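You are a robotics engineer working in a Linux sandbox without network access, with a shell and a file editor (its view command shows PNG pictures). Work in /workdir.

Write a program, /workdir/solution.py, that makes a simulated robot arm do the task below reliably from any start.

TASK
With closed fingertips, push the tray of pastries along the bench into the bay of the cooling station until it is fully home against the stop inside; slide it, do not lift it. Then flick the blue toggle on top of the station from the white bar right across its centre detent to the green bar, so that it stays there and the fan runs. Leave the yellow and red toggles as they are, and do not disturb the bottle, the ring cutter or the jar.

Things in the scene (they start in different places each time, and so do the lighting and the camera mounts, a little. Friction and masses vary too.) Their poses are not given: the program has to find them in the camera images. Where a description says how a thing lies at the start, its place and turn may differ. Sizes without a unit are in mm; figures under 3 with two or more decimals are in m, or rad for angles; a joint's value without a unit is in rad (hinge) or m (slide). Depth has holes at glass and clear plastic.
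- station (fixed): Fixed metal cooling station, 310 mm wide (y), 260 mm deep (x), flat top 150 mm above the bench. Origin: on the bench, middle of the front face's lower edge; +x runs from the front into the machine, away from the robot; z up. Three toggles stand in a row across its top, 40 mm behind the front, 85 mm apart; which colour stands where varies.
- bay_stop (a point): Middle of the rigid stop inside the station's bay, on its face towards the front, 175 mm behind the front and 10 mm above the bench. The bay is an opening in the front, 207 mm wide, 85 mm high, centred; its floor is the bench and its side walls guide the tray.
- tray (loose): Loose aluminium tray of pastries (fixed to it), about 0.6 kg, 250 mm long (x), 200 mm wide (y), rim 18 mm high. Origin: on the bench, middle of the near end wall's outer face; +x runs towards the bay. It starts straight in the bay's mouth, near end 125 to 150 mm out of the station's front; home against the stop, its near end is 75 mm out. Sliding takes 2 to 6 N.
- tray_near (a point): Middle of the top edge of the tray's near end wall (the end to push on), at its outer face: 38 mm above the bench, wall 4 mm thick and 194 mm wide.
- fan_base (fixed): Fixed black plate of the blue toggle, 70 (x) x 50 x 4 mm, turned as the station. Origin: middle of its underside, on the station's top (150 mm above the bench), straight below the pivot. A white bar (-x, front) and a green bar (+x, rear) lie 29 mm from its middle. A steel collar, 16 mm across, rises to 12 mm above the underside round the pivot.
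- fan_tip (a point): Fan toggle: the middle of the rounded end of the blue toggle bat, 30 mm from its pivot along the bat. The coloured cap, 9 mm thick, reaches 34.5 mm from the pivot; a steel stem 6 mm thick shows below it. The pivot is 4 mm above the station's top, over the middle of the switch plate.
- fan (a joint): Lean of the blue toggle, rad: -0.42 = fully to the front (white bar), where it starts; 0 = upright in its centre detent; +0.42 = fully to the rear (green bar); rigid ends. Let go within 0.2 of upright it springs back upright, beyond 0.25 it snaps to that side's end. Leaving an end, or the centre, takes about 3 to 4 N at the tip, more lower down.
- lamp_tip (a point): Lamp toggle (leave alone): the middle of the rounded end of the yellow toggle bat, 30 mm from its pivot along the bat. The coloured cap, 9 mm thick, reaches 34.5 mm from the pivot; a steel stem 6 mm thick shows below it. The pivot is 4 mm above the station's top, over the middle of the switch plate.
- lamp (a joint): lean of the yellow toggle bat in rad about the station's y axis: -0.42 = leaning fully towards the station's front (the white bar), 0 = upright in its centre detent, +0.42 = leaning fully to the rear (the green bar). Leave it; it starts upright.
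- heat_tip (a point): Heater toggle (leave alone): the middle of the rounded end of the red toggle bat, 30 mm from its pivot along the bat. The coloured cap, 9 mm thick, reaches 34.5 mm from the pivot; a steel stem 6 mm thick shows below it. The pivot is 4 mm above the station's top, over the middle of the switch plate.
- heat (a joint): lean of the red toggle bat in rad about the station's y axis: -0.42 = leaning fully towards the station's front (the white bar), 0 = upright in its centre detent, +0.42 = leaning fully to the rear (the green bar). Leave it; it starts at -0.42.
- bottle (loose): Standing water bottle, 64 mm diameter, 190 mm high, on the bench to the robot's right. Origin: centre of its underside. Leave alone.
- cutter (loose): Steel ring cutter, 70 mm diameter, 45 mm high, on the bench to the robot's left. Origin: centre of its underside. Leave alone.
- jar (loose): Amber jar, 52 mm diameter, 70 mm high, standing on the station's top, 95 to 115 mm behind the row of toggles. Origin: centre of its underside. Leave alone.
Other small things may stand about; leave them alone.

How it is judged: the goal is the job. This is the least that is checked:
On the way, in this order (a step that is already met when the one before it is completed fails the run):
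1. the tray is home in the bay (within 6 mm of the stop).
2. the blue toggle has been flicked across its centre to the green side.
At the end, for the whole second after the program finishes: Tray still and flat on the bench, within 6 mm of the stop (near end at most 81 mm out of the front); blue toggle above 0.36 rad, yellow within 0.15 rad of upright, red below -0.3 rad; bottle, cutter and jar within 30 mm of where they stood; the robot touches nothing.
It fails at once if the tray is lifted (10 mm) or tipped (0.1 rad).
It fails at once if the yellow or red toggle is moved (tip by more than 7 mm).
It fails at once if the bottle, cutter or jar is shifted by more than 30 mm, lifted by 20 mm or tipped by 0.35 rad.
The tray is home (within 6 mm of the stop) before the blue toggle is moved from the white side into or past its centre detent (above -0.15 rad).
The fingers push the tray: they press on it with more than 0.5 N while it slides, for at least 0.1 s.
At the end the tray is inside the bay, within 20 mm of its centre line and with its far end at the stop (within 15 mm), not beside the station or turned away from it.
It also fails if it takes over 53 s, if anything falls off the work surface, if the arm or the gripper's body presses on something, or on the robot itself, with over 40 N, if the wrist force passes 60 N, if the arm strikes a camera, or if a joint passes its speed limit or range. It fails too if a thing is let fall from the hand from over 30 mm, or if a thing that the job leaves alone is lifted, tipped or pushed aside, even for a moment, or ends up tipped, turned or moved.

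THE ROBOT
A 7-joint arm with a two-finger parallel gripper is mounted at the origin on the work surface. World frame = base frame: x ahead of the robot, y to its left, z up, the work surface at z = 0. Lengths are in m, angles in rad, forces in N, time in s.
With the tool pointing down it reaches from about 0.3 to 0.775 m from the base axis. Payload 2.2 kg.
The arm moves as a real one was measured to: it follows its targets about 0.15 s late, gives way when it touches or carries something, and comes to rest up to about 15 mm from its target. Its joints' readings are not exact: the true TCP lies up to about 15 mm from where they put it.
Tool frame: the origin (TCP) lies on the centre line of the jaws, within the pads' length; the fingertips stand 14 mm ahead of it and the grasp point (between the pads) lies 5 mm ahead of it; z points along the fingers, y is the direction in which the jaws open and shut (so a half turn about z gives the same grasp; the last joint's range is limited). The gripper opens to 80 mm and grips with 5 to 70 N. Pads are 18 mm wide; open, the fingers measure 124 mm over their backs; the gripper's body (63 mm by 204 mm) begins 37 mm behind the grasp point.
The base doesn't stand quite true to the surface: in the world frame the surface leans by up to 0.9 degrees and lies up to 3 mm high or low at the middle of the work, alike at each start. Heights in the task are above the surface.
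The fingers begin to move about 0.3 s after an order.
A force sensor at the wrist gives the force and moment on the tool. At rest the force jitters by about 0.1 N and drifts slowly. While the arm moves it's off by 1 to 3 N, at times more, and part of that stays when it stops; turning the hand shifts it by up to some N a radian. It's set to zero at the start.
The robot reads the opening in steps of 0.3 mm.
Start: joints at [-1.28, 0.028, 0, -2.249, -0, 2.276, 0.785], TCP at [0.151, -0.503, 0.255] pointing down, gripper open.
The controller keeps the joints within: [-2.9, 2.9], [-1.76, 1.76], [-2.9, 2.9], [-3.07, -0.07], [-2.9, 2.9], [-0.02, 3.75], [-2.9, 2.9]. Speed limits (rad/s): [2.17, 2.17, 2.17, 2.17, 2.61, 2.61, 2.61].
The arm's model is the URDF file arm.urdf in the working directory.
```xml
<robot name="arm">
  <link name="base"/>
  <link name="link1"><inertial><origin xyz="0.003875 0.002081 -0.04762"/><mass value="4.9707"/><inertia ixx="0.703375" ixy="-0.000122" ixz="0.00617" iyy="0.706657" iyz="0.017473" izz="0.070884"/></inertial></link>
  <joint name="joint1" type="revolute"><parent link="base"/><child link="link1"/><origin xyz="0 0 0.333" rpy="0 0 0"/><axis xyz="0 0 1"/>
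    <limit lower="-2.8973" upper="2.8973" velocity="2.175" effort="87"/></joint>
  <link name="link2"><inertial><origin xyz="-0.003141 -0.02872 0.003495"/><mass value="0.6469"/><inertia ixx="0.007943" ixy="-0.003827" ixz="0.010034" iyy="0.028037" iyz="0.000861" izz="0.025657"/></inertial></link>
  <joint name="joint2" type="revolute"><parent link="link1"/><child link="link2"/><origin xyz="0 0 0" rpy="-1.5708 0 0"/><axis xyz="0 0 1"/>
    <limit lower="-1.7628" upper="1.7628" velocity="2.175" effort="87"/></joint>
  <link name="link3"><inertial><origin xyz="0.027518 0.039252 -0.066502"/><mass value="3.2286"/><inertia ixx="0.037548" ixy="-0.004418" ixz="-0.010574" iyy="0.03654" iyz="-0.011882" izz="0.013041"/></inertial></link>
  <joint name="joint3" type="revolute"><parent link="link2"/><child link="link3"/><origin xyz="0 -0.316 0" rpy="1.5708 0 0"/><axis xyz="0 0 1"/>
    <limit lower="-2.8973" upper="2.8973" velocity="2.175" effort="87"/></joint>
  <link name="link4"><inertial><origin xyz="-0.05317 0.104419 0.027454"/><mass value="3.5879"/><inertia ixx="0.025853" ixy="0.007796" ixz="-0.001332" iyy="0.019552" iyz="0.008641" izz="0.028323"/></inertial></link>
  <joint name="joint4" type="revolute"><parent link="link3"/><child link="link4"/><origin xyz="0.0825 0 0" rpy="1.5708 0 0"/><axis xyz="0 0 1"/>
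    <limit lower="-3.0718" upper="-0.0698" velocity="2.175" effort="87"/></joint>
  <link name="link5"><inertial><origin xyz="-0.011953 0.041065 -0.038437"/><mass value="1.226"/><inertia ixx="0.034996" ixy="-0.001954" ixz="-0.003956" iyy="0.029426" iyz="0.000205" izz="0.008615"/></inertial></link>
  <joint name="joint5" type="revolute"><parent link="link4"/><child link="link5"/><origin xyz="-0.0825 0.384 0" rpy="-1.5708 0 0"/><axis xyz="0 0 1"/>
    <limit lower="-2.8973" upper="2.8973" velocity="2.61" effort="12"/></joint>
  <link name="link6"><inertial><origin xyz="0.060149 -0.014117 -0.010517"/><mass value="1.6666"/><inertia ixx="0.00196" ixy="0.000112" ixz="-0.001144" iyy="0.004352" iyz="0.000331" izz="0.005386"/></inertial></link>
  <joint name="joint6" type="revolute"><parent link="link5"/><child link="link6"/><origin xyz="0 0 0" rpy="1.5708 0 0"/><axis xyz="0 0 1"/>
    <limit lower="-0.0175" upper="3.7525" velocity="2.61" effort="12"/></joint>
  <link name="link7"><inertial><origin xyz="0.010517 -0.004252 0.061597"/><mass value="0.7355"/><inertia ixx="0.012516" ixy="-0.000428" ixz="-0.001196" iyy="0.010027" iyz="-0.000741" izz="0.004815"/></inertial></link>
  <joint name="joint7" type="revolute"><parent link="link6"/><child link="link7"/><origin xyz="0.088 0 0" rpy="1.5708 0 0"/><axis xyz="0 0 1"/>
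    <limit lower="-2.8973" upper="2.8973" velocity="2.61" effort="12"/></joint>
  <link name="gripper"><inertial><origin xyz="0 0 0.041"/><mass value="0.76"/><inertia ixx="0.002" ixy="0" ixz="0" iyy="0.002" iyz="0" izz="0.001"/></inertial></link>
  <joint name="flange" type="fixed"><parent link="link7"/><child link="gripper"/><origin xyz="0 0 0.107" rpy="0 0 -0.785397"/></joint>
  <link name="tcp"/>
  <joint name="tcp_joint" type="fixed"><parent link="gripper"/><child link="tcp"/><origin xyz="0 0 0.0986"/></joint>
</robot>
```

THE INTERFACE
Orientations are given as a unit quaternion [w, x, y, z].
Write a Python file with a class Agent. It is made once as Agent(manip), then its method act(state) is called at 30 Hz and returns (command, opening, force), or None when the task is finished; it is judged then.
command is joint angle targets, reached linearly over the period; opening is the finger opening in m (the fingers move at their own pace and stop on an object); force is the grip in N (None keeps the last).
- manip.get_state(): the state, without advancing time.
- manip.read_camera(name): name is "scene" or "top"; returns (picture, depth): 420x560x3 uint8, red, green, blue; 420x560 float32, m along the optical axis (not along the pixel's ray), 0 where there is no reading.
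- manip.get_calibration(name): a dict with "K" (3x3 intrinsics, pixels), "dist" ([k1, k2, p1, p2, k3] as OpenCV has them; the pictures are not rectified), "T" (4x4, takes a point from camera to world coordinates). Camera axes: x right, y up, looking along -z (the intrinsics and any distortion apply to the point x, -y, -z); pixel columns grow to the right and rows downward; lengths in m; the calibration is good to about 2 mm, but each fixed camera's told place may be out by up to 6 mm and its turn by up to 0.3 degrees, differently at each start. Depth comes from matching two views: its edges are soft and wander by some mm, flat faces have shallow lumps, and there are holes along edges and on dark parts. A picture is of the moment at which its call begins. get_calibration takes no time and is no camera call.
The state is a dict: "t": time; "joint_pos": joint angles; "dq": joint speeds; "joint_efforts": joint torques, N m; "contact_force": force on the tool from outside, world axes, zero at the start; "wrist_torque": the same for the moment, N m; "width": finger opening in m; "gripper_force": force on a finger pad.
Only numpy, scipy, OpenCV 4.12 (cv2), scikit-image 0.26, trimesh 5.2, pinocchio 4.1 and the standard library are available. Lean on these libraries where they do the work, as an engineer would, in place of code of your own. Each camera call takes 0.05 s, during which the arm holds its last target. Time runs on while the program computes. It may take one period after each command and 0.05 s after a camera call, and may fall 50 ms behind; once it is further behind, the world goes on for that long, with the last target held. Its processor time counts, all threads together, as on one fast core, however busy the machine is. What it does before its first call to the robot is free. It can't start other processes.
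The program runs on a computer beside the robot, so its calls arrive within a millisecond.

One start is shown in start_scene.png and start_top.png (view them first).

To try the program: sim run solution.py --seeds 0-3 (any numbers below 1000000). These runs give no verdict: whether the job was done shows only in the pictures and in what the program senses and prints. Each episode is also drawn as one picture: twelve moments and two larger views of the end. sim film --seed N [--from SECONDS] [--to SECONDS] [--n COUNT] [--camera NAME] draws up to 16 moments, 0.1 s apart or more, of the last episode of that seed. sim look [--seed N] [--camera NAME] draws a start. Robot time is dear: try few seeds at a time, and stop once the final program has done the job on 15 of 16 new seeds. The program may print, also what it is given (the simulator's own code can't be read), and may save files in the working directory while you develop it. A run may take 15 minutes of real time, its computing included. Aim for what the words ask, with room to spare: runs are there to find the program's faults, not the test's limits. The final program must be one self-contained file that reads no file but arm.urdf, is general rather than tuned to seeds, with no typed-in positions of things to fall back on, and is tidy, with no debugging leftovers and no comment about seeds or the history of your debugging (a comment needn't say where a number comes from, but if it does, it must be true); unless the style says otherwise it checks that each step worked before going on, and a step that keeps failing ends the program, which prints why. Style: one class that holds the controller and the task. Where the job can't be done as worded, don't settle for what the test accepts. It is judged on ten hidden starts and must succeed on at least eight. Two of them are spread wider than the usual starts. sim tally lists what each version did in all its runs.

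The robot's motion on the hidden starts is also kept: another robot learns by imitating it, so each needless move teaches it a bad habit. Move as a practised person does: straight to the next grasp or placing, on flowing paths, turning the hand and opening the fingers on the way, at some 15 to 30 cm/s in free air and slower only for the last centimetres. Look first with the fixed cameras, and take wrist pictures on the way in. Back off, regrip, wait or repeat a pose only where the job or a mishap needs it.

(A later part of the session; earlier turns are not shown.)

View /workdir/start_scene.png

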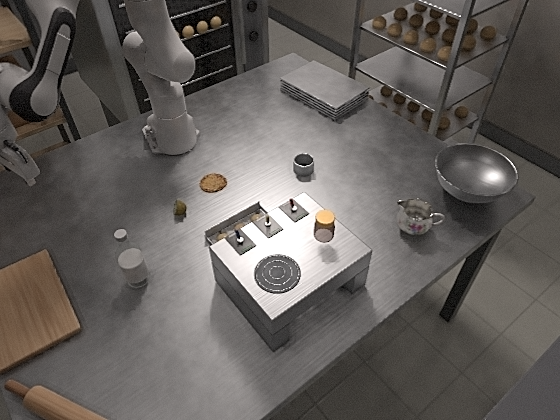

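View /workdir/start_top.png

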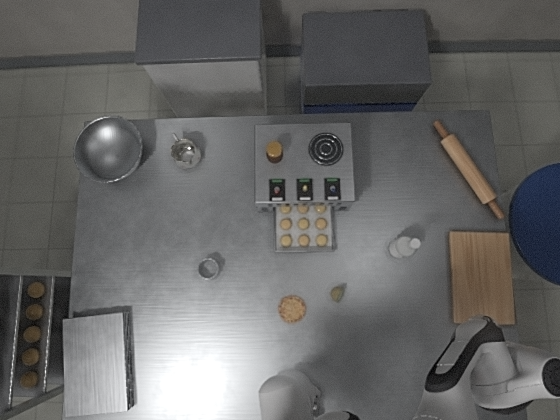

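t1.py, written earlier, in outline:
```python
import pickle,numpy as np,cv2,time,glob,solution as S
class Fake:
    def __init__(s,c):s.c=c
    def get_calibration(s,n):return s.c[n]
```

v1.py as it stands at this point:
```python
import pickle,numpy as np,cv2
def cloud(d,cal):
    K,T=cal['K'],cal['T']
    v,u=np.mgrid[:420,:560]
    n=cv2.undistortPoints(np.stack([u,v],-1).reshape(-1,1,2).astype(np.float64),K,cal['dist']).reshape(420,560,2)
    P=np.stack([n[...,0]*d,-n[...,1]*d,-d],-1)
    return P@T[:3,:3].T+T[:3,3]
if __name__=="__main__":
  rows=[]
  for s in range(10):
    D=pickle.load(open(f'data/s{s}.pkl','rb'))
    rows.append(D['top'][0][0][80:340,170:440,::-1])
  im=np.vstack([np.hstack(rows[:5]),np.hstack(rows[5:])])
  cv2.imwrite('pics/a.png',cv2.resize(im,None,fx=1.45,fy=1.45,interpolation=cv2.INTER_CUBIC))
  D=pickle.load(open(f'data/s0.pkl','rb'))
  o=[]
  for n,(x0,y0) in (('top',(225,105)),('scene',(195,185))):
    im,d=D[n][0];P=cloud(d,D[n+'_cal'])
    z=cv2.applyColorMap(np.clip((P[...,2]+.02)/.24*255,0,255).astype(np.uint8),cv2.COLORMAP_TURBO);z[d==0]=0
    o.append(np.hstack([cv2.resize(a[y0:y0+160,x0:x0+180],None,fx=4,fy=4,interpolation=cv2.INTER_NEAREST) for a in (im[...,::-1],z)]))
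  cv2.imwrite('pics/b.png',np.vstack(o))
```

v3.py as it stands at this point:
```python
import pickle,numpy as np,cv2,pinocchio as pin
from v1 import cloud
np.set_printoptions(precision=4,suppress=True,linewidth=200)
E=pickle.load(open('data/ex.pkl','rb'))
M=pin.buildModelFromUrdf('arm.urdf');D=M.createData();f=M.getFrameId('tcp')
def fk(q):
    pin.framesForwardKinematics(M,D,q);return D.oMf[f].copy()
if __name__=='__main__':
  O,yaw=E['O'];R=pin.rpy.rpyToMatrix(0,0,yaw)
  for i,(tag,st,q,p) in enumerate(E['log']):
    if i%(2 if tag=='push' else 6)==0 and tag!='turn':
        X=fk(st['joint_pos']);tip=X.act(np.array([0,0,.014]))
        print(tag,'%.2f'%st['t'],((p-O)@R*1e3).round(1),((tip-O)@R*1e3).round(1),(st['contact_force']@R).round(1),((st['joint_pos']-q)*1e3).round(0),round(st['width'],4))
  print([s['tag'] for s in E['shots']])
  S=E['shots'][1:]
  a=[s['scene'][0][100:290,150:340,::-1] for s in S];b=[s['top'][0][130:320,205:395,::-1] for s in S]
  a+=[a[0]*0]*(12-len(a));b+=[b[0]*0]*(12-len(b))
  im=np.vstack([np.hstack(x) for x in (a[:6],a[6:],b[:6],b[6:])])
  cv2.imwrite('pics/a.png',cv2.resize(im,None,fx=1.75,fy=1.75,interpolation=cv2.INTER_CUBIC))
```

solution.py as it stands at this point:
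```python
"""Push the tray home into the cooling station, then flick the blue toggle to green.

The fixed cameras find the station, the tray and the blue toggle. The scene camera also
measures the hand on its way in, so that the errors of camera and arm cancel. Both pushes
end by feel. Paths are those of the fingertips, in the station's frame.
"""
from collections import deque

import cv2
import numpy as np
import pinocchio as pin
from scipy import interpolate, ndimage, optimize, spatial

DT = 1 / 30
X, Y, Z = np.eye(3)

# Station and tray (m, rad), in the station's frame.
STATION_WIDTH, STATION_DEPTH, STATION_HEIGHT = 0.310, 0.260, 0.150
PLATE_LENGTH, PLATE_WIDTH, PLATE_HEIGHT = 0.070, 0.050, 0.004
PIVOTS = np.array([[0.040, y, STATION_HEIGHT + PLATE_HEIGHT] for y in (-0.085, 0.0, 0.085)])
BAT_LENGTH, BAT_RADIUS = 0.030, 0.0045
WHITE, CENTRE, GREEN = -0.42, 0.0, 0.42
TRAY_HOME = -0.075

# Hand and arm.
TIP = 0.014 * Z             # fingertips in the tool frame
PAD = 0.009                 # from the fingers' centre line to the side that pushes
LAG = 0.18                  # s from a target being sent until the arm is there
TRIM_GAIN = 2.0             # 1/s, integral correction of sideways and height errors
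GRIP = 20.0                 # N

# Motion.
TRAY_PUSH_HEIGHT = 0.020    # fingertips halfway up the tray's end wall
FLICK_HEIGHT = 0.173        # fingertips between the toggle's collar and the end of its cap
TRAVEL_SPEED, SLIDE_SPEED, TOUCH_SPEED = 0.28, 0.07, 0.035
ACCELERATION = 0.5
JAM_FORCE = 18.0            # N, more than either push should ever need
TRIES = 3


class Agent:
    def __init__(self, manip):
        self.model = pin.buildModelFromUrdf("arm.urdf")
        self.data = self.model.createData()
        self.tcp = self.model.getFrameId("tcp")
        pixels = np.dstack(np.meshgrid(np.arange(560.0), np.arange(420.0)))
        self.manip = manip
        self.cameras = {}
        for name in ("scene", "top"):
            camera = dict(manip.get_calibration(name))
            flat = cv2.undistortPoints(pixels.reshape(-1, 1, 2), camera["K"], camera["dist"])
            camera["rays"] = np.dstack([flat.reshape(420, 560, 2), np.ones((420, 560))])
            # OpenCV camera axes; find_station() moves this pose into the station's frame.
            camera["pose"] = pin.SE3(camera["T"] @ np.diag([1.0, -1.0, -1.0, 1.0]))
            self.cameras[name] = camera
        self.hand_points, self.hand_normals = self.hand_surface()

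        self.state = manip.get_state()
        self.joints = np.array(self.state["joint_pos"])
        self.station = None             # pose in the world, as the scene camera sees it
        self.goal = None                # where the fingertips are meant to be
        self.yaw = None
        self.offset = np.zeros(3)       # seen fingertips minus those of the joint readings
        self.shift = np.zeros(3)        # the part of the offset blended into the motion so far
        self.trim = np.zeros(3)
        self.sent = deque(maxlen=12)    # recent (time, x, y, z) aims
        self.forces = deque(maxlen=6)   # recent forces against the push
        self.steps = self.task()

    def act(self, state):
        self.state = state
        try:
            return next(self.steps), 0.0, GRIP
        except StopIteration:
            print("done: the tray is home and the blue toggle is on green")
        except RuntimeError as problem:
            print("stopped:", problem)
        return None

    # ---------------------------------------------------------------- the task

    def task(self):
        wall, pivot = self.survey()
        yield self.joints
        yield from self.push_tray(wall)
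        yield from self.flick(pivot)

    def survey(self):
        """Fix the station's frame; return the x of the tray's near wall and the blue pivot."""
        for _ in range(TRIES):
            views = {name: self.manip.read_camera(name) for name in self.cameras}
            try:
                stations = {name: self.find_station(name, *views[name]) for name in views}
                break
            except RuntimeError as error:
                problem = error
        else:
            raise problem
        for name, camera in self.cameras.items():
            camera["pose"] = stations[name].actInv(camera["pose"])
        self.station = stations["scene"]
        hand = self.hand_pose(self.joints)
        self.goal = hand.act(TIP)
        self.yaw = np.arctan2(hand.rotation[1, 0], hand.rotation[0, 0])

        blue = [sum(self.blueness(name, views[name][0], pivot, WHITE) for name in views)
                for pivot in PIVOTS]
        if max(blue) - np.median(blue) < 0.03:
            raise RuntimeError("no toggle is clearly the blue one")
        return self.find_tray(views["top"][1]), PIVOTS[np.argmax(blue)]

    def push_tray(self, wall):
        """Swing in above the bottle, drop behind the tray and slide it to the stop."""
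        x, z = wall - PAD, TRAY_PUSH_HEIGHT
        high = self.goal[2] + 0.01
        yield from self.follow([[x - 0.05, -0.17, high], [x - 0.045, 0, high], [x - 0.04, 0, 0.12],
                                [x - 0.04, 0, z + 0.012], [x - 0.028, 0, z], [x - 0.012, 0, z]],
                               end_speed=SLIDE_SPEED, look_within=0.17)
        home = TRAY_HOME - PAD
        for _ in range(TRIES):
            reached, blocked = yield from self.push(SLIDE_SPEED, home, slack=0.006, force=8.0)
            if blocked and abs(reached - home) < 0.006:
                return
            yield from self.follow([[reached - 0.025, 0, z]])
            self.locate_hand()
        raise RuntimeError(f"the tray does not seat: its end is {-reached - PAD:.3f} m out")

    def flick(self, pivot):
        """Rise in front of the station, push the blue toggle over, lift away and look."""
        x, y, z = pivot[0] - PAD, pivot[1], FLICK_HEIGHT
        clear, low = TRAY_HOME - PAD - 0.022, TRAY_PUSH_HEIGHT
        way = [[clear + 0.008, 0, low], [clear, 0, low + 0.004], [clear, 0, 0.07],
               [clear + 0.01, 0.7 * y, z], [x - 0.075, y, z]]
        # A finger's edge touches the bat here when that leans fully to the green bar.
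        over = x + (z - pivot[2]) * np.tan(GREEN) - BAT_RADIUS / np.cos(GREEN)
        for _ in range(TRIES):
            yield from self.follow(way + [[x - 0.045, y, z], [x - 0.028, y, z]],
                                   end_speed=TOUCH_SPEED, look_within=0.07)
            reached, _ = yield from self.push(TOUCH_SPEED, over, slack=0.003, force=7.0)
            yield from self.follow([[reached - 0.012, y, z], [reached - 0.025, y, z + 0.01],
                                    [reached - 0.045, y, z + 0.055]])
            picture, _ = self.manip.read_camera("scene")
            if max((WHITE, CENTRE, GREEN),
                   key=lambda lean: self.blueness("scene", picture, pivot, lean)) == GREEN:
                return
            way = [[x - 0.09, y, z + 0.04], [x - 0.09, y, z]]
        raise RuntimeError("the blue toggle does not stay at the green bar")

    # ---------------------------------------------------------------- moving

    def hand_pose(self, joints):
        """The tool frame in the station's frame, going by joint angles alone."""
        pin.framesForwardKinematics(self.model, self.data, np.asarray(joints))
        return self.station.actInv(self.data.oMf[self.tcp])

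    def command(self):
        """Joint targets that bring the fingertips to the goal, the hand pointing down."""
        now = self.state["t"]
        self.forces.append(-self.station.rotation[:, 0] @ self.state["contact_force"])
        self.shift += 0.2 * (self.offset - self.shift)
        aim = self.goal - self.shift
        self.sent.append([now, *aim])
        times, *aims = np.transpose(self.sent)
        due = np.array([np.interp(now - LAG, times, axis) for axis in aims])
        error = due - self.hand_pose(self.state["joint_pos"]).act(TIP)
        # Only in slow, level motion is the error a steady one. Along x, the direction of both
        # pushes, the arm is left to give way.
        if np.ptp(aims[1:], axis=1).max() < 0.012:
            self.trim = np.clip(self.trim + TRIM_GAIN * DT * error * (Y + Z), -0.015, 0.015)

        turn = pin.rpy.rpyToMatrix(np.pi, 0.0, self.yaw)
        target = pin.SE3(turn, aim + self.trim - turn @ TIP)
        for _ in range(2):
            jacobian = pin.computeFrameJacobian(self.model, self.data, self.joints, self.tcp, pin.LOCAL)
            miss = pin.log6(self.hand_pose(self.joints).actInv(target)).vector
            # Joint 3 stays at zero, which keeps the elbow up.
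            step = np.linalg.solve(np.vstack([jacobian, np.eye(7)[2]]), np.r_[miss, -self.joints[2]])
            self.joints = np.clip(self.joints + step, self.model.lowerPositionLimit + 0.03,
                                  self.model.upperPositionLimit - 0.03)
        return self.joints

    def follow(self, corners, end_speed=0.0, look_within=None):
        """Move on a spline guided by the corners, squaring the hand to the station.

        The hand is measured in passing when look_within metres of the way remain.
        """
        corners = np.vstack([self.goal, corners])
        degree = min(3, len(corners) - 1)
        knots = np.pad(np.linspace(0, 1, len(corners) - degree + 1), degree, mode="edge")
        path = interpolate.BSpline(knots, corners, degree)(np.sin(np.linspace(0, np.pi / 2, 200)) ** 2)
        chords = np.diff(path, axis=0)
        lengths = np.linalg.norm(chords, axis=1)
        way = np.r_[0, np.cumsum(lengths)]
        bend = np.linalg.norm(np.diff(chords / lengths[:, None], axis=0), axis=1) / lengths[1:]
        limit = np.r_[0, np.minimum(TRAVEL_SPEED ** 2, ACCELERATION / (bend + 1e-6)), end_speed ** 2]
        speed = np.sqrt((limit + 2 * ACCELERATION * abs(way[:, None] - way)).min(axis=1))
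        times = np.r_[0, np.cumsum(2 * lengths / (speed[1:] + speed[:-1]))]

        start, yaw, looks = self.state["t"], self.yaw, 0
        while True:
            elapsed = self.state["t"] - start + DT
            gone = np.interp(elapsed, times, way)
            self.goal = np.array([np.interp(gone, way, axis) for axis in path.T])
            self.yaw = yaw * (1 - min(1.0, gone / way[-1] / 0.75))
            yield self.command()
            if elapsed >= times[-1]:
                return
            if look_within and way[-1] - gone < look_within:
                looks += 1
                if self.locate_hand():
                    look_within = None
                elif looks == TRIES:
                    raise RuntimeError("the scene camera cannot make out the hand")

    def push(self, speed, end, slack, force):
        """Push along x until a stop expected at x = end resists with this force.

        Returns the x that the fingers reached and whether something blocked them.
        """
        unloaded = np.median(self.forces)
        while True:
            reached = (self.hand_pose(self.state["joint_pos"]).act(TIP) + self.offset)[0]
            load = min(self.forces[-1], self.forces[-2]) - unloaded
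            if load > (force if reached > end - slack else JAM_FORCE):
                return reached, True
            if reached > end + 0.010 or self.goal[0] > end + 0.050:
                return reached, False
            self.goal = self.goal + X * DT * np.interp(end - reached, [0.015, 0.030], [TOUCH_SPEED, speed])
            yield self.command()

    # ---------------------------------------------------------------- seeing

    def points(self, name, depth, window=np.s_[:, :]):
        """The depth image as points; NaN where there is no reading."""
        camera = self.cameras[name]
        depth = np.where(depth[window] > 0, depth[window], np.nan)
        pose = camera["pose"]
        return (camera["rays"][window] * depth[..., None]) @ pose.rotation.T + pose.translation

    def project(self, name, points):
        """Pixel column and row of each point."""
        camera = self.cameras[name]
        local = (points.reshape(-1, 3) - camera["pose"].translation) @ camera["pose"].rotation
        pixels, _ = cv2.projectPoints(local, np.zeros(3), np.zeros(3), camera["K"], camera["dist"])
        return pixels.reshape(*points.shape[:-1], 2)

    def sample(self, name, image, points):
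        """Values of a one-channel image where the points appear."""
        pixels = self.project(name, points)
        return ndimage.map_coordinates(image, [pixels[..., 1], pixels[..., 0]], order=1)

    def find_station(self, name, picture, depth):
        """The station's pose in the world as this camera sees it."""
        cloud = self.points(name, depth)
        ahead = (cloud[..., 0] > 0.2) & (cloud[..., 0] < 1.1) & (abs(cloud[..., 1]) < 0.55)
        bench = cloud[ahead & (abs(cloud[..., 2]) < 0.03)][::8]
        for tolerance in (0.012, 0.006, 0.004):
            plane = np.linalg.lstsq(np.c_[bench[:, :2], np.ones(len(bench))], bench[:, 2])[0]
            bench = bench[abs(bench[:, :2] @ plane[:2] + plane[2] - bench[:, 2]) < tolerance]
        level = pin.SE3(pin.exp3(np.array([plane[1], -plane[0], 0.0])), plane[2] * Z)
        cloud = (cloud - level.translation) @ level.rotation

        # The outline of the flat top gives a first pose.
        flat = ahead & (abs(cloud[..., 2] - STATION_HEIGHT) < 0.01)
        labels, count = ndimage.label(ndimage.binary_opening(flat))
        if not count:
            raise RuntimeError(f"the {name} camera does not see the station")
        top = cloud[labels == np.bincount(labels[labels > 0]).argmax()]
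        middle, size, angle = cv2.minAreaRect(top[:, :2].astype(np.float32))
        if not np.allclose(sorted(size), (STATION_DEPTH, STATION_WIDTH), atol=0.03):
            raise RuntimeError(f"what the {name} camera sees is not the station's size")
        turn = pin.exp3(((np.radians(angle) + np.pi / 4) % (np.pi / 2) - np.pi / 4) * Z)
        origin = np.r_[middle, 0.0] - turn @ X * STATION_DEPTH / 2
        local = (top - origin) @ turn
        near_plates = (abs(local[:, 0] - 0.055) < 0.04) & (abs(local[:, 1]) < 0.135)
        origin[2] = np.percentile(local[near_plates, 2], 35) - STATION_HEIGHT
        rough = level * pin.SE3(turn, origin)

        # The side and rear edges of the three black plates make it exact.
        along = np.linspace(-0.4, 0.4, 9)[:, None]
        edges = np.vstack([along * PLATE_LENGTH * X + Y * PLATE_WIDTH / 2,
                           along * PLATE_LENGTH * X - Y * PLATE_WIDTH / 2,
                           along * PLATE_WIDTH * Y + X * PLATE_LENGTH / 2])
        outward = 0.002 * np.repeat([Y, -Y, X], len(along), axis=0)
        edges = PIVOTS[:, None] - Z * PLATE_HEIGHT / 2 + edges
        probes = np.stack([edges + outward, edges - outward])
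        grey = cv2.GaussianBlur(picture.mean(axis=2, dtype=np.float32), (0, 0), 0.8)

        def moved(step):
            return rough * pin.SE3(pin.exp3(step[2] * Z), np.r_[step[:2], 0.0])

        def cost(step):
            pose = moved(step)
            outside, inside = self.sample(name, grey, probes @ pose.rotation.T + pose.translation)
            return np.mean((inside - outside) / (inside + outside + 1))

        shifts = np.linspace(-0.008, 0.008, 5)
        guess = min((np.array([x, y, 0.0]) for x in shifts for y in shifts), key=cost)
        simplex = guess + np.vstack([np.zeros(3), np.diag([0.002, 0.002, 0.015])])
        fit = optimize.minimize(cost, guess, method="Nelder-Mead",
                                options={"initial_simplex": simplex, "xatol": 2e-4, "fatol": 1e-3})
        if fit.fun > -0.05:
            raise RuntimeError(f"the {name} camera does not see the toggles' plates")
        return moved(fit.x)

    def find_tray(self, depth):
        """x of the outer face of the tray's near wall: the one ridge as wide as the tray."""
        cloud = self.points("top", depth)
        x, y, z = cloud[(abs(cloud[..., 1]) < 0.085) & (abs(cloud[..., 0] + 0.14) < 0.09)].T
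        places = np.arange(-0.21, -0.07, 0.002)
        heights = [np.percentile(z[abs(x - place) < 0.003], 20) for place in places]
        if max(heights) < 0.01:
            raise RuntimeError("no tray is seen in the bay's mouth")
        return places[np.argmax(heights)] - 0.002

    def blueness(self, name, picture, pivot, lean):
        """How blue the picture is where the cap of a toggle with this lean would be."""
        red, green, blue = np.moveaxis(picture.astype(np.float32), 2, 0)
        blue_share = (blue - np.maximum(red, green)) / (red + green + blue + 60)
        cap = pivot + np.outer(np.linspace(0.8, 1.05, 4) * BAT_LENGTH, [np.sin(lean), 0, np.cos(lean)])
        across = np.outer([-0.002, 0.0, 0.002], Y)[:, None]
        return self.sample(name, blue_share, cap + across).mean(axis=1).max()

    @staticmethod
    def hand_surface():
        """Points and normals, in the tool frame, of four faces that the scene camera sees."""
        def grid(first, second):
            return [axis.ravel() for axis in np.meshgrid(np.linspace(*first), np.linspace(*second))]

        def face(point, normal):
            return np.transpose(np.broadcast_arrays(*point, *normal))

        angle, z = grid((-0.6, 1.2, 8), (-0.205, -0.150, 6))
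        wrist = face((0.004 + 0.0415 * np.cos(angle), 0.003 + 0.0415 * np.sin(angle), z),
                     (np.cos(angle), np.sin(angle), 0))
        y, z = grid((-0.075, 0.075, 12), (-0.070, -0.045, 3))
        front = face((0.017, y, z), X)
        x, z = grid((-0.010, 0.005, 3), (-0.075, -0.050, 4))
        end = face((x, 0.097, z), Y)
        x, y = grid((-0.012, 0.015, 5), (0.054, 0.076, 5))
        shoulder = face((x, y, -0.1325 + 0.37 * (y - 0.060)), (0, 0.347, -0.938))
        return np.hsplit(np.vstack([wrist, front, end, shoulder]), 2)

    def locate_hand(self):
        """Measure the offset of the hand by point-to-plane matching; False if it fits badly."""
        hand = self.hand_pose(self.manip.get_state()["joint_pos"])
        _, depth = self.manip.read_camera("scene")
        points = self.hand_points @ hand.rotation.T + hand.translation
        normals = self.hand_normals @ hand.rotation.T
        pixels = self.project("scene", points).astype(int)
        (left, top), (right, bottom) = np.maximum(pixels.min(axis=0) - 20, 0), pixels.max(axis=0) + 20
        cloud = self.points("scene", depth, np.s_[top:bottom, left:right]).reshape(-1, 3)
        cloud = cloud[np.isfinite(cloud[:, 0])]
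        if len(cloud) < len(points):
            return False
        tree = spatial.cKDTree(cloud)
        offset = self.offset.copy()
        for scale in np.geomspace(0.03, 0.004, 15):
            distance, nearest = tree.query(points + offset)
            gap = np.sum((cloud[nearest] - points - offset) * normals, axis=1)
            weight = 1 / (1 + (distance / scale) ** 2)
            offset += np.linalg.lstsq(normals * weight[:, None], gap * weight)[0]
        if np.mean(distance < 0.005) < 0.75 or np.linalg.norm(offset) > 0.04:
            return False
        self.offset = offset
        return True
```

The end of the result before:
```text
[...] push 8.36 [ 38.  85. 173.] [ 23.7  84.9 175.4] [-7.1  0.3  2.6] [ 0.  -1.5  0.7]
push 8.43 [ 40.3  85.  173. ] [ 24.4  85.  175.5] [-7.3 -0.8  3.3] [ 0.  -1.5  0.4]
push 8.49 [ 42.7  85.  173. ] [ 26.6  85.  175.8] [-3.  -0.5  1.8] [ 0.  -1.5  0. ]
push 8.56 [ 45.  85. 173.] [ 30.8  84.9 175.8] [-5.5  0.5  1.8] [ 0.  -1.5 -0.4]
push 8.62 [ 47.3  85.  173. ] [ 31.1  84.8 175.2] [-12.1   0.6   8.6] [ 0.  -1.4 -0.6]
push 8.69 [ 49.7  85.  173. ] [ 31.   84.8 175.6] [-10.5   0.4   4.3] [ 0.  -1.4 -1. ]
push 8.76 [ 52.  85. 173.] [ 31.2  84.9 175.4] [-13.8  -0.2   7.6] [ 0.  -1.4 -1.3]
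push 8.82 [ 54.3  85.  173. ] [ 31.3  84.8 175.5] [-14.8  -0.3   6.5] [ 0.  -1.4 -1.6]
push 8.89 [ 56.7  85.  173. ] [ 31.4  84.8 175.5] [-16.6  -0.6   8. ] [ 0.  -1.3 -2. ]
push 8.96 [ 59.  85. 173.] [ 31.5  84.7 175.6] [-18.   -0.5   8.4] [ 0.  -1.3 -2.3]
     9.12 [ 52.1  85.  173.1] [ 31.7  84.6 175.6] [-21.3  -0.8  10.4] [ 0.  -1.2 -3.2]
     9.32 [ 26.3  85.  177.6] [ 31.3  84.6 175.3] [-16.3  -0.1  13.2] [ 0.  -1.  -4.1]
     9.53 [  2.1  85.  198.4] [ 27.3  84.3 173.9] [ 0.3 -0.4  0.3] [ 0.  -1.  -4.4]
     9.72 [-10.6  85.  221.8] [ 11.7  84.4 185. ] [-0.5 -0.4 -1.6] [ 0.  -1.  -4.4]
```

```bash
cd /workdir; python - <<'E'
s=open('solution.py').read()
def rep(a,b):
    global s
    assert a in s,a
    s=s.replace(a,b)
rep('''        yield from self.push_tray(wall)
        yield from self.flick(pivot)
''','''        bias = yield from self.push_tray(wall)
        yield from self.flick(pivot, bias)
''')
rep('''        """Swing in above the bottle, drop behind the tray and slide it to the stop."""
''','''        """Swing in above the bottle, drop behind the tray and slide it to the stop.

        Returns how much further along x the stop was felt than the camera had put it.
        """
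''')
rep('''< 0.006:
                return
            yield from self.follow([[reached - 0.025, 0, z]])''','''< 0.006:
                return reached - home
            yield from self.follow([[reached - 0.035, 0, z]])''')
rep("def flick(self, pivot):","def flick(self, pivot, bias):")
rep("x, y, z = pivot[0] - PAD, pivot[1]","x, y, z = pivot[0] - PAD + bias, pivot[1]")
rep("clear, low = TRAY_HOME - PAD - 0.022","# The fingers come off the tray before they rise, or friction would lift it.\n        clear, low = TRAY_HOME - PAD + bias - 0.022")
rep("reached, _ = yield from self.push(TOUCH_SPEED, over, slack=0.003, force=7.0)","reached, blocked = yield from self.push(TOUCH_SPEED, over, slack=0.004, force=6.0)")
rep('''            if max((WHITE, CENTRE, GREEN),
                   key=lambda lean: self.blueness("scene", picture, pivot, lean)) == GREEN:
                return
''','''            white, centre, green = (self.blueness("scene", picture, pivot, lean)
                                    for lean in (WHITE, CENTRE, GREEN))
            # Where the toggle's end was felt, it is enough that the picture does not disagree.
            felt = blocked and abs(reached - over) < 0.004
            if green - max(white, centre) > (-0.015 if felt else 0.015):
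                return
''')
rep('''        self.forces.append(''','''        if np.linalg.norm(self.state["contact_force"]) > CRASH_FORCE:
            raise RuntimeError("the hand has run into something")
        self.forces.append(''')
rep("TRIES = 3","CRASH_FORCE = 35.0          # N\nTRIES = 3")
open('solution.py','w').write(s)
E
cat > t5.py <<'E'
from t1 import *
np.set_printoptions(precision=0,suppress=True,linewidth=250)
for s in range(10):
    D=pickle.load(open(f'data/s{s}.pkl','rb'));a=S.Agent(Fake({n:D[n+'_cal'] for n in('scene','top')}))
    p=a.find_station('top',*D['top'][0]);a.cameras['top']['pose']=p.inverse()*a.cameras['top']['pose']
    c=a.points('top',D['top'][0][1]);x,y,z=c[(abs(c[...,1])<.085)&(abs(c[...,0]+.14)<.09)].T
    print(np.array([np.percentile(z[abs(x-k)<.003],20) for k in np.arange(-.21,-.07,.004)])*1e3)
np.set_printoptions(precision=2)
for x in(.48,.66):
 for y in(-.17,.24):
  for yaw in(-.35,.35):
    m=Fake({n:D[n+'_cal'] for n in('scene','top')});a=S.Agent(m);st=dict(D['state']);a.joints=st['joint_pos'].copy();a.locate_hand=lambda:True;m.read_camera=lambda n:D[n][0]
    def sv():
        a.station=S.pin.SE3(S.pin.exp3(yaw*S.Z),np.array([x,y,0]));h=a.hand_pose(a.joints);a.goal=h.act(S.TIP);a.yaw=np.arctan2(h.rotation[1,0],h.rotation[0,0]);return -.155,S.PIVOTS[0 if y<0 else 2]
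    a.survey=sv;Q=[a.joints]*5
    while (r:=a.act(st)) is not None and len(Q)<330:
        Q.append(r[0]);p=a.hand_pose(Q[-5]).act(S.TIP)
        f=max(0,p[0]+.084)*2e3 if p[2]<.038 else max(0,p[0]-.035)*2e3*(p[2]<.18)
        st=dict(t=st['t']+1/30,joint_pos=Q[-5],contact_force=-f*a.station.rotation[:,0])
    Q=np.array(Q);print(x,y,yaw,abs(np.diff(Q,axis=0)).max(0)*30,Q.min(0),Q.max(0))
E
python t5.py
```

View /workdir/pics/film_15_3.png

```text
[-3. -3. -3. -3. -3. -3. -3. -3. -2. -3. -3. -3. -3. -3. -3. -2. -3. -3. -3. -0.  4. 14. 11.  4.  3.  3.  5.  5.  6.  6.  6.  6.  5.  3.  2.]
[-3. -4. -3. -3. -4. -4. -4. -4. -3. -3. -4. -4. -4. -3. -3. -2.  2. 13. 14.  5.  2.  2.  2.  3.  4.  5.  5.  5.  4.  4.  4.  2.  2.  2.  2.]
[-2. -2. -2. -2. -1. -1. -2. -1. -2. -2. -2. -2. -3. -3. -3. -3. -2. -1.  5. 16. 14.  5.  3.  2.  3.  4.  5.  5.  6.  5.  6.  6.  5.  3.  3.]
[-2. -3. -2. -2. -3. -3. -3. -3. -2. -3. -3. -3. -2. -3. -1.  3. 14. 12.  4.  1.  1.  3.  3.  4.  5.  5.  6.  6.  4.  3.  2.  1.  1.  0.  1.]
[-3. -2. -1. -1. -1. -1. -1. -2. -1. -1. -1. -1. -1. -1. -1. -1. -2. -2. -1.  6. 16.  8.  3.  1.  1.  3.  4.  4.  5.  6.  4.  4.  2.  1.  0.]
[-1. -1. -2. -2. -2. -3. -3. -4. -3. -3. -3. -3. -3. -3. -2.  5. 18.  9.  2.  1.  2.  2.  3.  5.  6.  6.  8.  5.  4.  4.  3.  2.  2.  3.  3.]
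[-2. -2. -2. -3. -3. -3. -2. -3. -3. -4. -3. -3. -3. -2. -3. -3. -3. -3. -3. -2.  1. 12. 13.  6.  3.  3.  2.  2.  3.  4.  5.  6.  5.  5.  5.]
[-2. -2. -3. -2. -3. -3. -3. -3. -3. -3. -3. -3. -3. -2. -3. -2.  1.  8. 18. 11.  5.  3.  4.  4.  5.  6.  6.  7.  7.  7.  5.  5.  4.  3.  2.]
[-4. -3. -3. -4. -4. -4. -4. -5. -5. -4. -5. -4. -5. -4. -4. -4. -3. -3. -3. -1.  3. 13.  8.  4.  2.  2.  3.  5.  5.  5.  5.  5.  3.  3.  2.]
[-4. -4. -3. -4. -4. -4. -4. -4. -3. -4. -4. -4. -4. -4. -4. -4. -3. -3. -2.  1. 13.  9.  3.  2.  2.  2.  3.  4.  4.  4.  5.  5.  4.  3.  2.]
stopped: the tray does not seat: its end is 0.068 m out
0.48 -0.17 -0.35 [0.87 1.35 0.   0.68 0.01 1.29 0.36] [-1.28 -0.68  0.   -3.02 -0.    2.24  0.69] [-0.33  0.37  0.   -2.25  0.    3.13  0.84]
stopped: the tray does not seat: its end is 0.068 m out
0.48 -0.17 0.35 [0.54 1.01 0.   0.69 0.   0.99 1.11] [-1.28 -0.3   0.   -2.81 -0.    2.28 -0.26] [-0.44  0.39  0.   -2.25  0.    3.02  0.79]
stopped: the tray does not seat: its end is 0.068 m out
0.48 0.24 -0.35 [1.34 0.96 0.   0.78 0.   0.85 1.  ] [-1.28 -1.22 -0.   -3.04 -0.    1.92  0.75] [ 0.82  0.45  0.   -2.25  0.    2.94  1.96]
stopped: the tray does not seat: its end is 0.068 m out
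0.48 0.24 0.35 [0.95 1.19 0.   0.65 0.   1.14 0.41] [-1.28 -0.74  0.   -2.93 -0.    2.19  0.6 ] [ 0.53  0.41  0.   -2.25  0.    3.08  0.97]
stopped: the tray does not seat: its end is 0.068 m out
0.66 -0.17 -0.35 [0.62 0.75 0.   0.53 0.   0.73 0.21] [-1.28 -0.18  0.   -2.48 -0.    2.28  0.79] [-0.21  0.66  0.   -1.96  0.    2.83  0.94]
stopped: the tray does not seat: its end is 0.068 m out
0.66 -0.17 0.35 [0.52 0.66 0.   0.63 0.   0.67 0.6 ] [-1.28  0.03  0.   -2.31 -0.    2.21 -0.04] [-0.32  0.69  0.   -1.9   0.    2.76  0.79]
stopped: the tray does not seat: its end is 0.068 m out
0.66 0.24 -0.35 [0.87 0.65 0.   0.66 0.   0.6  0.55] [-1.28 -0.63  0.   -2.87 -0.    2.24  0.79] [ 0.59  0.75  0.   -1.79  0.    2.69  1.72]
stopped: the tray does not seat: its end is 0.068 m out
0.66 0.24 0.35 [0.69 0.71 0.   0.56 0.   0.7  0.36] [-1.28 -0.32  0.   -2.62 -0.    2.28  0.69] [ 0.35  0.7   0.   -1.87  0.    2.8   0.79]
```

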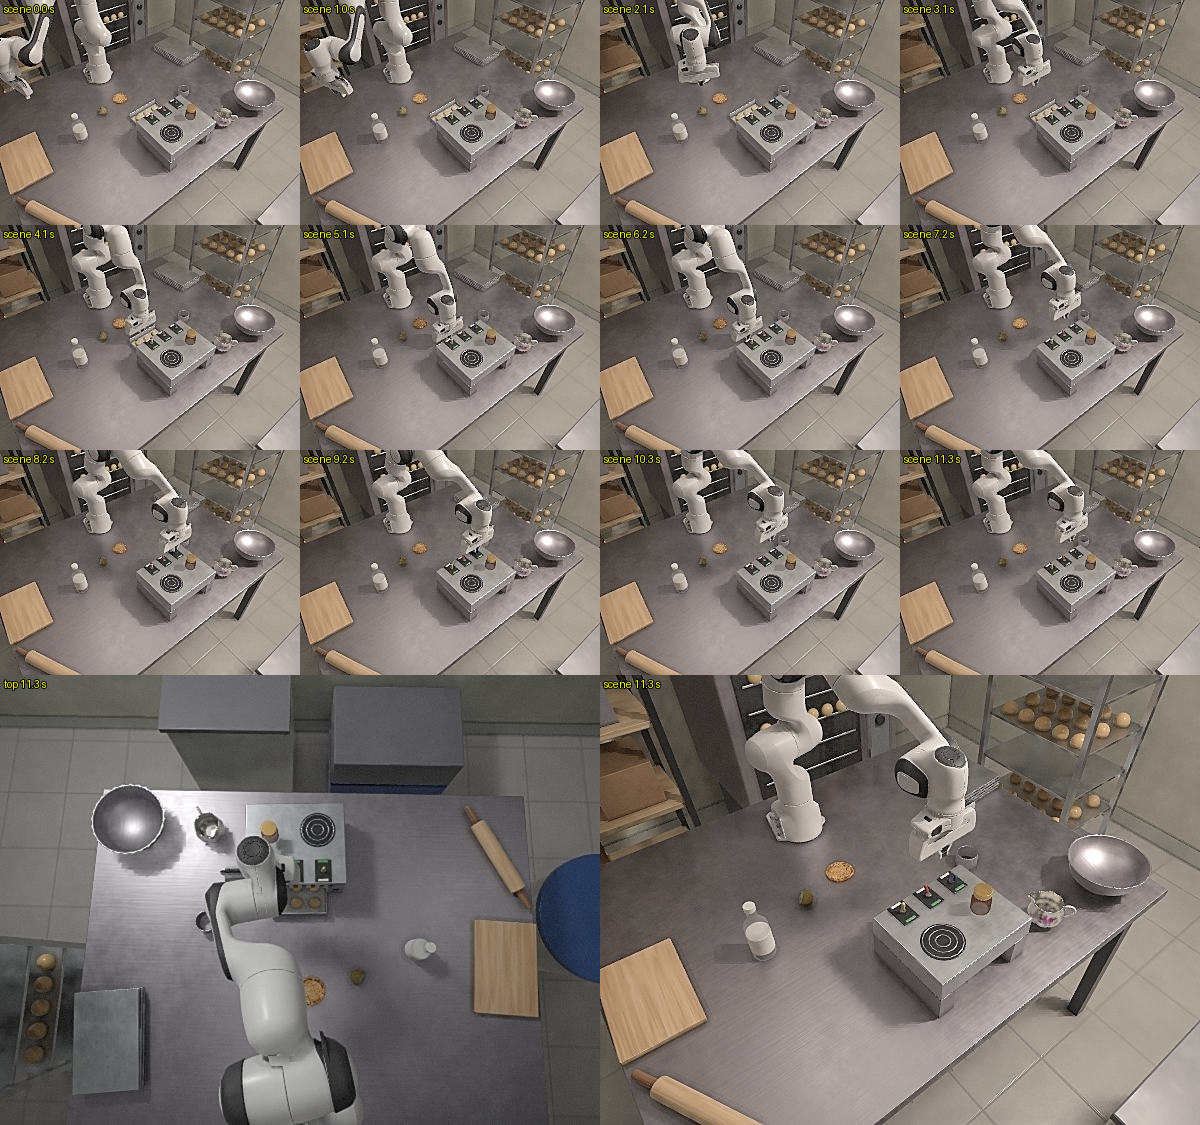

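```bash
cd /workdir; python - <<'E'
s=open('solution.py').read()
def rep(a,b):
    global s
    assert a in s,a
    s=s.replace(a,b)
rep('''        high = self.goal[2] + 0.01
        yield from self.follow([[x - 0.05, -0.17, high], [x - 0.045, 0, high], [x - 0.04, 0, 0.12],
                                [x - 0.04, 0, z + 0.012], [x - 0.028, 0, z], [x - 0.012, 0, z]],
''','''        above = np.array([x - 0.045, 0, SWING_HEIGHT])
        # A corner on the circle about the arm's base keeps the swing from passing close to it.
        first, last = self.station.act(self.goal), self.station.act(above)
        sweep = np.arctan2(first[1], first[0]) - np.arctan2(last[1], last[0])
        swing = self.station.actInv(pin.exp3(Z * sweep / 3) @ last)
        yield from self.follow([swing, above, [x - 0.04, 0, 0.12], [x - 0.04, 0, z + 0.012],
                                [x - 0.028, 0, z], [x - 0.012, 0, z]],
''')
rep("TRAY_PUSH_HEIGHT = 0.020 ","SWING_HEIGHT = 0.250        # fingertips well above the bottle\nTRAY_PUSH_HEIGHT = 0.020 ")
rep('''the one ridge as wide''','''the first ridge as wide''')
rep('''        heights = [np.percentile(z[abs(x - place) < 0.003], 20) for place in places]
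        if max(heights) < 0.01:
            raise RuntimeError("no tray is seen in the bay's mouth")
        return places[np.argmax(heights)] - 0.002
''','''        heights = np.array([np.percentile(z[abs(x - place) < 0.003], 20) for place in places])
        heights -= np.median(heights[:10])
        if heights.max() < 0.007:
            raise RuntimeError("no tray is seen in the bay's mouth")
        return places[np.argmax(heights > 0.6 * heights.max())]
''')
open('solution.py','w').write(s)
E
sed -i 's/2e3/4e3/g; s/p\[0\]+.084/p[0]+.087/; s/p\[0\]-.035/p[0]-.032/' t5.py; python t5.py | tail -n +11 | cut -c1-190; python t1.py | grep tray; cat solution.py dbg_tail.py > dbg.py; sim run dbg.py --seeds 4-9
```

```text
stopped: the hand has run into something
0.48 -0.17 -0.35 [0.87 1.35 0.   0.68 0.01 1.29 0.42] [-1.28 -0.72  0.   -3.02 -0.    2.21  0.69] [-0.33  0.36  0.   -2.25  0.    3.13  0.86]
stopped: the hand has run into something
0.48 -0.17 0.35 [0.64 1.01 0.   0.61 0.   0.98 1.17] [-1.28 -0.43  0.   -2.81 -0.    2.28 -0.26] [-0.45  0.39  0.   -2.25  0.    3.02  0.79]
stopped: the hand has run into something
0.48 0.24 -0.35 [0.85 0.86 0.   0.59 0.   0.84 0.65] [-1.28 -0.6   0.   -2.85 -0.    2.24  0.79] [ 0.82  0.44  0.   -2.25  0.    2.94  1.96]
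stopped: the hand has run into something
0.48 0.24 0.35 [0.95 1.18 0.   0.65 0.   1.14 0.41] [-1.28 -0.75  0.   -2.94 -0.    2.19  0.6 ] [ 0.53  0.4   0.   -2.25  0.    3.08  0.97]
stopped: the hand has run into something
0.66 -0.17 -0.35 [0.62 0.74 0.   0.38 0.   0.73 0.21] [-1.28 -0.18  0.   -2.48 -0.    2.28  0.78] [-0.21  0.65  0.   -1.98  0.    2.83  0.94]
stopped: the hand has run into something
0.66 -0.17 0.35 [0.56 0.67 0.   0.28 0.   0.66 0.87] [-1.28 -0.04  0.   -2.32 -0.    2.27 -0.04] [-0.32  0.68  0.   -1.92  0.    2.76  0.79]
stopped: the hand has run into something
0.66 0.24 -0.35 [0.66 0.62 0.   0.4  0.   0.59 0.49] [-1.28 -0.27  0.   -2.57 -0.    2.28  0.79] [ 0.59  0.74  0.   -1.81  0.    2.69  1.72]
stopped: the hand has run into something
0.66 0.24 0.35 [0.67 0.71 0.   0.41 0.   0.69 0.41] [-1.28 -0.28  0.   -2.58 -0.    2.28  0.68] [ 0.35  0.69  0.   -1.9   0.    2.8   0.79]
  tray [np.float64(-0.128), np.float64(-0.128), np.float64(-0.128)]
  tray [np.float64(-0.142), np.float64(-0.142), np.float64(-0.144)]
  tray [np.float64(-0.136), np.float64(-0.134), np.float64(-0.134)]
  tray [np.float64(-0.148), np.float64(-0.146), np.float64(-0.146)]
  tray [np.float64(-0.132), np.float64(-0.132), np.float64(-0.132)]
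  tray [np.float64(-0.148), np.float64(-0.148), np.float64(-0.146)]
  tray [np.float64(-0.126), np.float64(-0.126), np.float64(-0.126)]
  tray [np.float64(-0.14), np.float64(-0.14), np.float64(-0.14)]
  tray [np.float64(-0.128), np.float64(-0.128), np.float64(-0.128)]
  tray [np.float64(-0.13), np.float64(-0.132), np.float64(-0.132)]
seed 4: ran (10.67 s, 0.06 s of it while the program computed)
  peaks (forces smoothed over 0.04 s; joint_speed as a share of its limit): {'wrist_N': 13.22, 'joint_speed': 0.46}
  printed:
    station [ 0.61  -0.032  0.006] -0.168 wall -0.132 y 0.0
    hand 2.76 True [-12.1  -0.    4.1]
    push 5.28 past end mm 1.9 True
    hand 6.67 True [-13.3  -0.4   3.5]
    push 8.43 past end mm -2.8 True
    done: the tray is home and the blue toggle is on green
    lean [np.float32(-0.018), np.float32(-0.006), np.float32(0.063)]
seed 5: ran (11.42 s)
  peaks (forces smoothed over 0.04 s; joint_speed as a share of its limit): {'wrist_N': 13.86, 'joint_speed': 0.44}
  printed:
    station [0.595 0.14  0.007] -0.082 wall -0.148 y 0.085
    hand 3.17 True [-5.6 -7.1  1.7]
    push 5.92 past end mm 2.1 True
    hand 7.35 True [-6.2 -5.2  2.7]
    push 9.17 past end mm -1.6 True
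    done: the tray is home and the blue toggle is on green
    lean [np.float32(-0.012), np.float32(-0.002), np.float32(0.048)]
seed 6: ran (10.77 s, 0.08 s of it while the program computed)
  peaks (forces smoothed over 0.04 s; joint_speed as a share of its limit): {'wrist_N': 14.62, 'joint_speed': 0.48}
  printed:
    station [0.562 0.072 0.002] -0.049 wall -0.126 y 0.0
    hand 2.98 True [-7.1  2.5 -0.2]
    push 5.3 past end mm -0.4 True
    hand 6.7 True [-7.9  3.6 -0.9]
    push 8.52 past end mm -1.4 True
    done: the tray is home and the blue toggle is on green
    lean [np.float32(-0.024), np.float32(-0.026), np.float32(0.04)]
seed 7: ran (10.78 s, 0.07 s of it while the program computed)
  peaks (forces smoothed over 0.04 s; joint_speed as a share of its limit): {'wrist_N': 14.1, 'joint_speed': 0.53}
  printed:
    station [ 0.568 -0.025  0.008] -0.117 wall -0.14 y 0.085
    hand 2.7 True [-6.1  6.6  5.2]
    push 5.35 past end mm 2.0 True
    hand 6.78 True [-7.9  5.3  4.8]
    push 8.53 past end mm -3.0 True
    done: the tray is home and the blue toggle is on green
    lean [np.float32(-0.019), np.float32(0.006), np.float32(0.072)]
seed 8: ran (10.72 s, 0.17 s of it while the program computed)
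  peaks (forces smoothed over 0.04 s; joint_speed as a share of its limit): {'wrist_N': 14.2, 'joint_speed': 0.44}
  printed:
    station [0.593 0.01  0.001] 0.116 wall -0.128 y 0.085
    hand 2.83 True [ 0.2 -0.4 -2.3]
    push 5.22 past end mm -0.3 True
    hand 6.65 True [-0.4 -1.7 -4.3]
    push 8.47 past end mm -0.4 True
    done: the tray is home and the blue toggle is on green
    lean [np.float32(-0.02), np.float32(0.002), np.float32(0.044)]
seed 9: ran (10.38 s, 0.1 s of it while the program computed)
  peaks (forces smoothed over 0.04 s; joint_speed as a share of its limit): {'wrist_N': 12.76, 'joint_speed': 0.51}
  printed:
    station [ 0.557 -0.057  0.006] 0.117 wall -0.132 y -0.085
    hand 2.5 True [-6.   5.2  1.5]
    push 4.98 past end mm 0.9 True
    hand 6.42 True [-5.4  5.4  0. ]
    push 8.17 past end mm -0.5 True
    done: the tray is home and the blue toggle is on green
    lean [np.float32(-0.021), np.float32(-0.012), np.float32(0.132)]
seed 4 drawn, picture: /workdir/pics/film_21_4.png
seed 5 drawn, picture: /workdir/pics/film_21_5.png
seed 6 drawn, picture: /workdir/pics/film_21_6.png
seed 7 drawn, picture: /workdir/pics/film_21_7.png
seed 8 drawn, picture: /workdir/pics/film_21_8.png
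seed 9 drawn, picture: /workdir/pics/film_21_9.png
6 run
```

```bash
cd /workdir; python - <<'E'
s=open('solution.py').read()
def rep(a,b):
    global s
    assert a in s,a
    s=s.replace(a,b)
rep('''        bias = yield from self.push_tray(wall)
        yield from self.flick(pivot, bias)
''','''        yield from self.push_tray(wall)
        yield from self.flick(pivot)
''')
rep('''to the stop.

        Returns how much further along x the stop was felt than the camera had put it.
        """''','''to the stop."""''')
rep('''                return reached - home
''','''                # The stop gives x more exactly than the camera does.
                self.offset[0] += home - reached
                self.sighted = Y + Z
                return
''')
rep("pivot, bias)","pivot)");rep("PAD + bias,","PAD,");rep("PAD + bias -","PAD -")
rep("        self.shift = np.zeros(3) ","        self.sighted = X + Y + Z        # the axes of the offset that the camera sets\n        self.shift = np.zeros(3) ")
rep("        self.offset = offset\n","        self.offset += self.sighted * (offset - self.offset)\n")
open('solution.py','w').write(s)
E
cat > chk.py <<'E'
import pickle,glob,sys,numpy as np,cv2,solution as S
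from t1 import Fake
fs=sorted(glob.glob('data/r_*'))[-int(sys.argv[1]):];T=[]
for f in fs:
    R=pickle.load(open(f,'rb'));a=S.Agent(Fake(R['cams']));a.station=R['station']
    for n in a.cameras:a.cameras[n]['pose']=R['cams'][n]['pose']
    k,off=R['ev'][-1];n,im,d,st=R['shots'][k];H=a.hand_pose(st['joint_pos'])
    Zg,Yg=np.meshgrid(np.arange(-.035,.025,.0003),np.arange(.03,-.03,-.0003),indexing='ij')
    P=np.dstack([Zg*0+.009,Yg,Zg])@H.rotation.T+H.translation+off
    r=cv2.convertScaleAbs(cv2.remap(im,a.project('scene',P).astype(np.float32),None,cv2.INTER_CUBIC)[...,::-1],alpha=1.4)[:200,:200].copy()
    r[163,:]=(0,255,0);r[:,100]=(0,255,0)
    im=R['shots'][-1][1];Zg,Yg=np.meshgrid(np.linspace(.2,.115,200),np.linspace(-.13,.13,440),indexing='ij')
    e=cv2.convertScaleAbs(cv2.remap(im,a.project('scene',np.dstack([Zg*0+.04,Yg,Zg])).astype(np.float32),None,cv2.INTER_CUBIC)[...,::-1],alpha=1.3)
    for p in S.PIVOTS:
        for l,c in((-.42,(255,255,255)),(0,(0,0,0)),(.42,(0,255,0))):
            C=a.cameras['scene']['pose'].translation;t=p+.03*np.array([np.sin(l),0,np.cos(l)]);t=C+(t-C)*(.04-C[0])/(t[0]-C[0])
            cv2.circle(e,(int((t[1]+.13)/.26*440),int((.2-t[2])/.085*200)),3,c,1)
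    T.append(np.hstack([r,e]))
    L=R['log'];p=np.array([l[3] for l in L]);t=np.array([l[0]=='push' for l in L]);hi=p[:,2]>.1
    m=t&hi&(p[:,0]>.013);F=np.array([l[4] for l in L])
    print('minz %.1f'%(p[:,2].min()*1e3),'flick y err %.1f z %.1f..%.1f'%(abs(p[m,1]-R['pivot'][1]).max()*1e3,p[m,2].min()*1e3,p[m,2].max()*1e3),'min z over station %.1f'%(p[hi&(p[:,0]>-.012),2].min()*1e3),'Fy %.1f'%abs(F[m,1]).max(),'gap at wall top %.1f'%((-.084-p[(~t)&(p[:,2]<.038)&(p[:,2]>.024)&(p[:,0]>-.12),0].max())*1e3))
T+=[T[0]*0]*(-len(T)%3)
cv2.imwrite('pics/a.png',np.vstack([np.hstack(T[i:i+3]) for i in range(0,len(T),3)]))
E
python chk.py 9
```

View /workdir/pics/a.png

```text
minz 6.9 flick y err 2.0 z 168.9..177.3 min z over station 160.6 Fy 3.0 gap at wall top 8.7
minz 14.9 flick y err 0.7 z 173.2..175.9 min z over station 167.8 Fy 1.8 gap at wall top 12.6
minz 14.2 flick y err 1.1 z 173.4..176.3 min z over station 165.6 Fy 1.2 gap at wall top 12.6
minz 14.4 flick y err 1.0 z 172.6..175.7 min z over station 165.3 Fy 1.2 gap at wall top 12.7
minz 14.6 flick y err 1.9 z 173.2..176.5 min z over station 168.1 Fy 2.1 gap at wall top 10.3
minz 14.8 flick y err 0.9 z 172.3..175.8 min z over station 168.7 Fy 1.7 gap at wall top 10.6
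minz 14.1 flick y err 1.0 z 171.3..175.1 min z over station 165.8 Fy 1.0 gap at wall top 9.7
minz 14.1 flick y err 0.5 z 173.0..176.1 min z over station 167.5 Fy 0.7 gap at wall top 12.8
minz 14.7 flick y err 1.1 z 172.8..175.8 min z over station 168.0 Fy 1.6 gap at wall top 11.3
```

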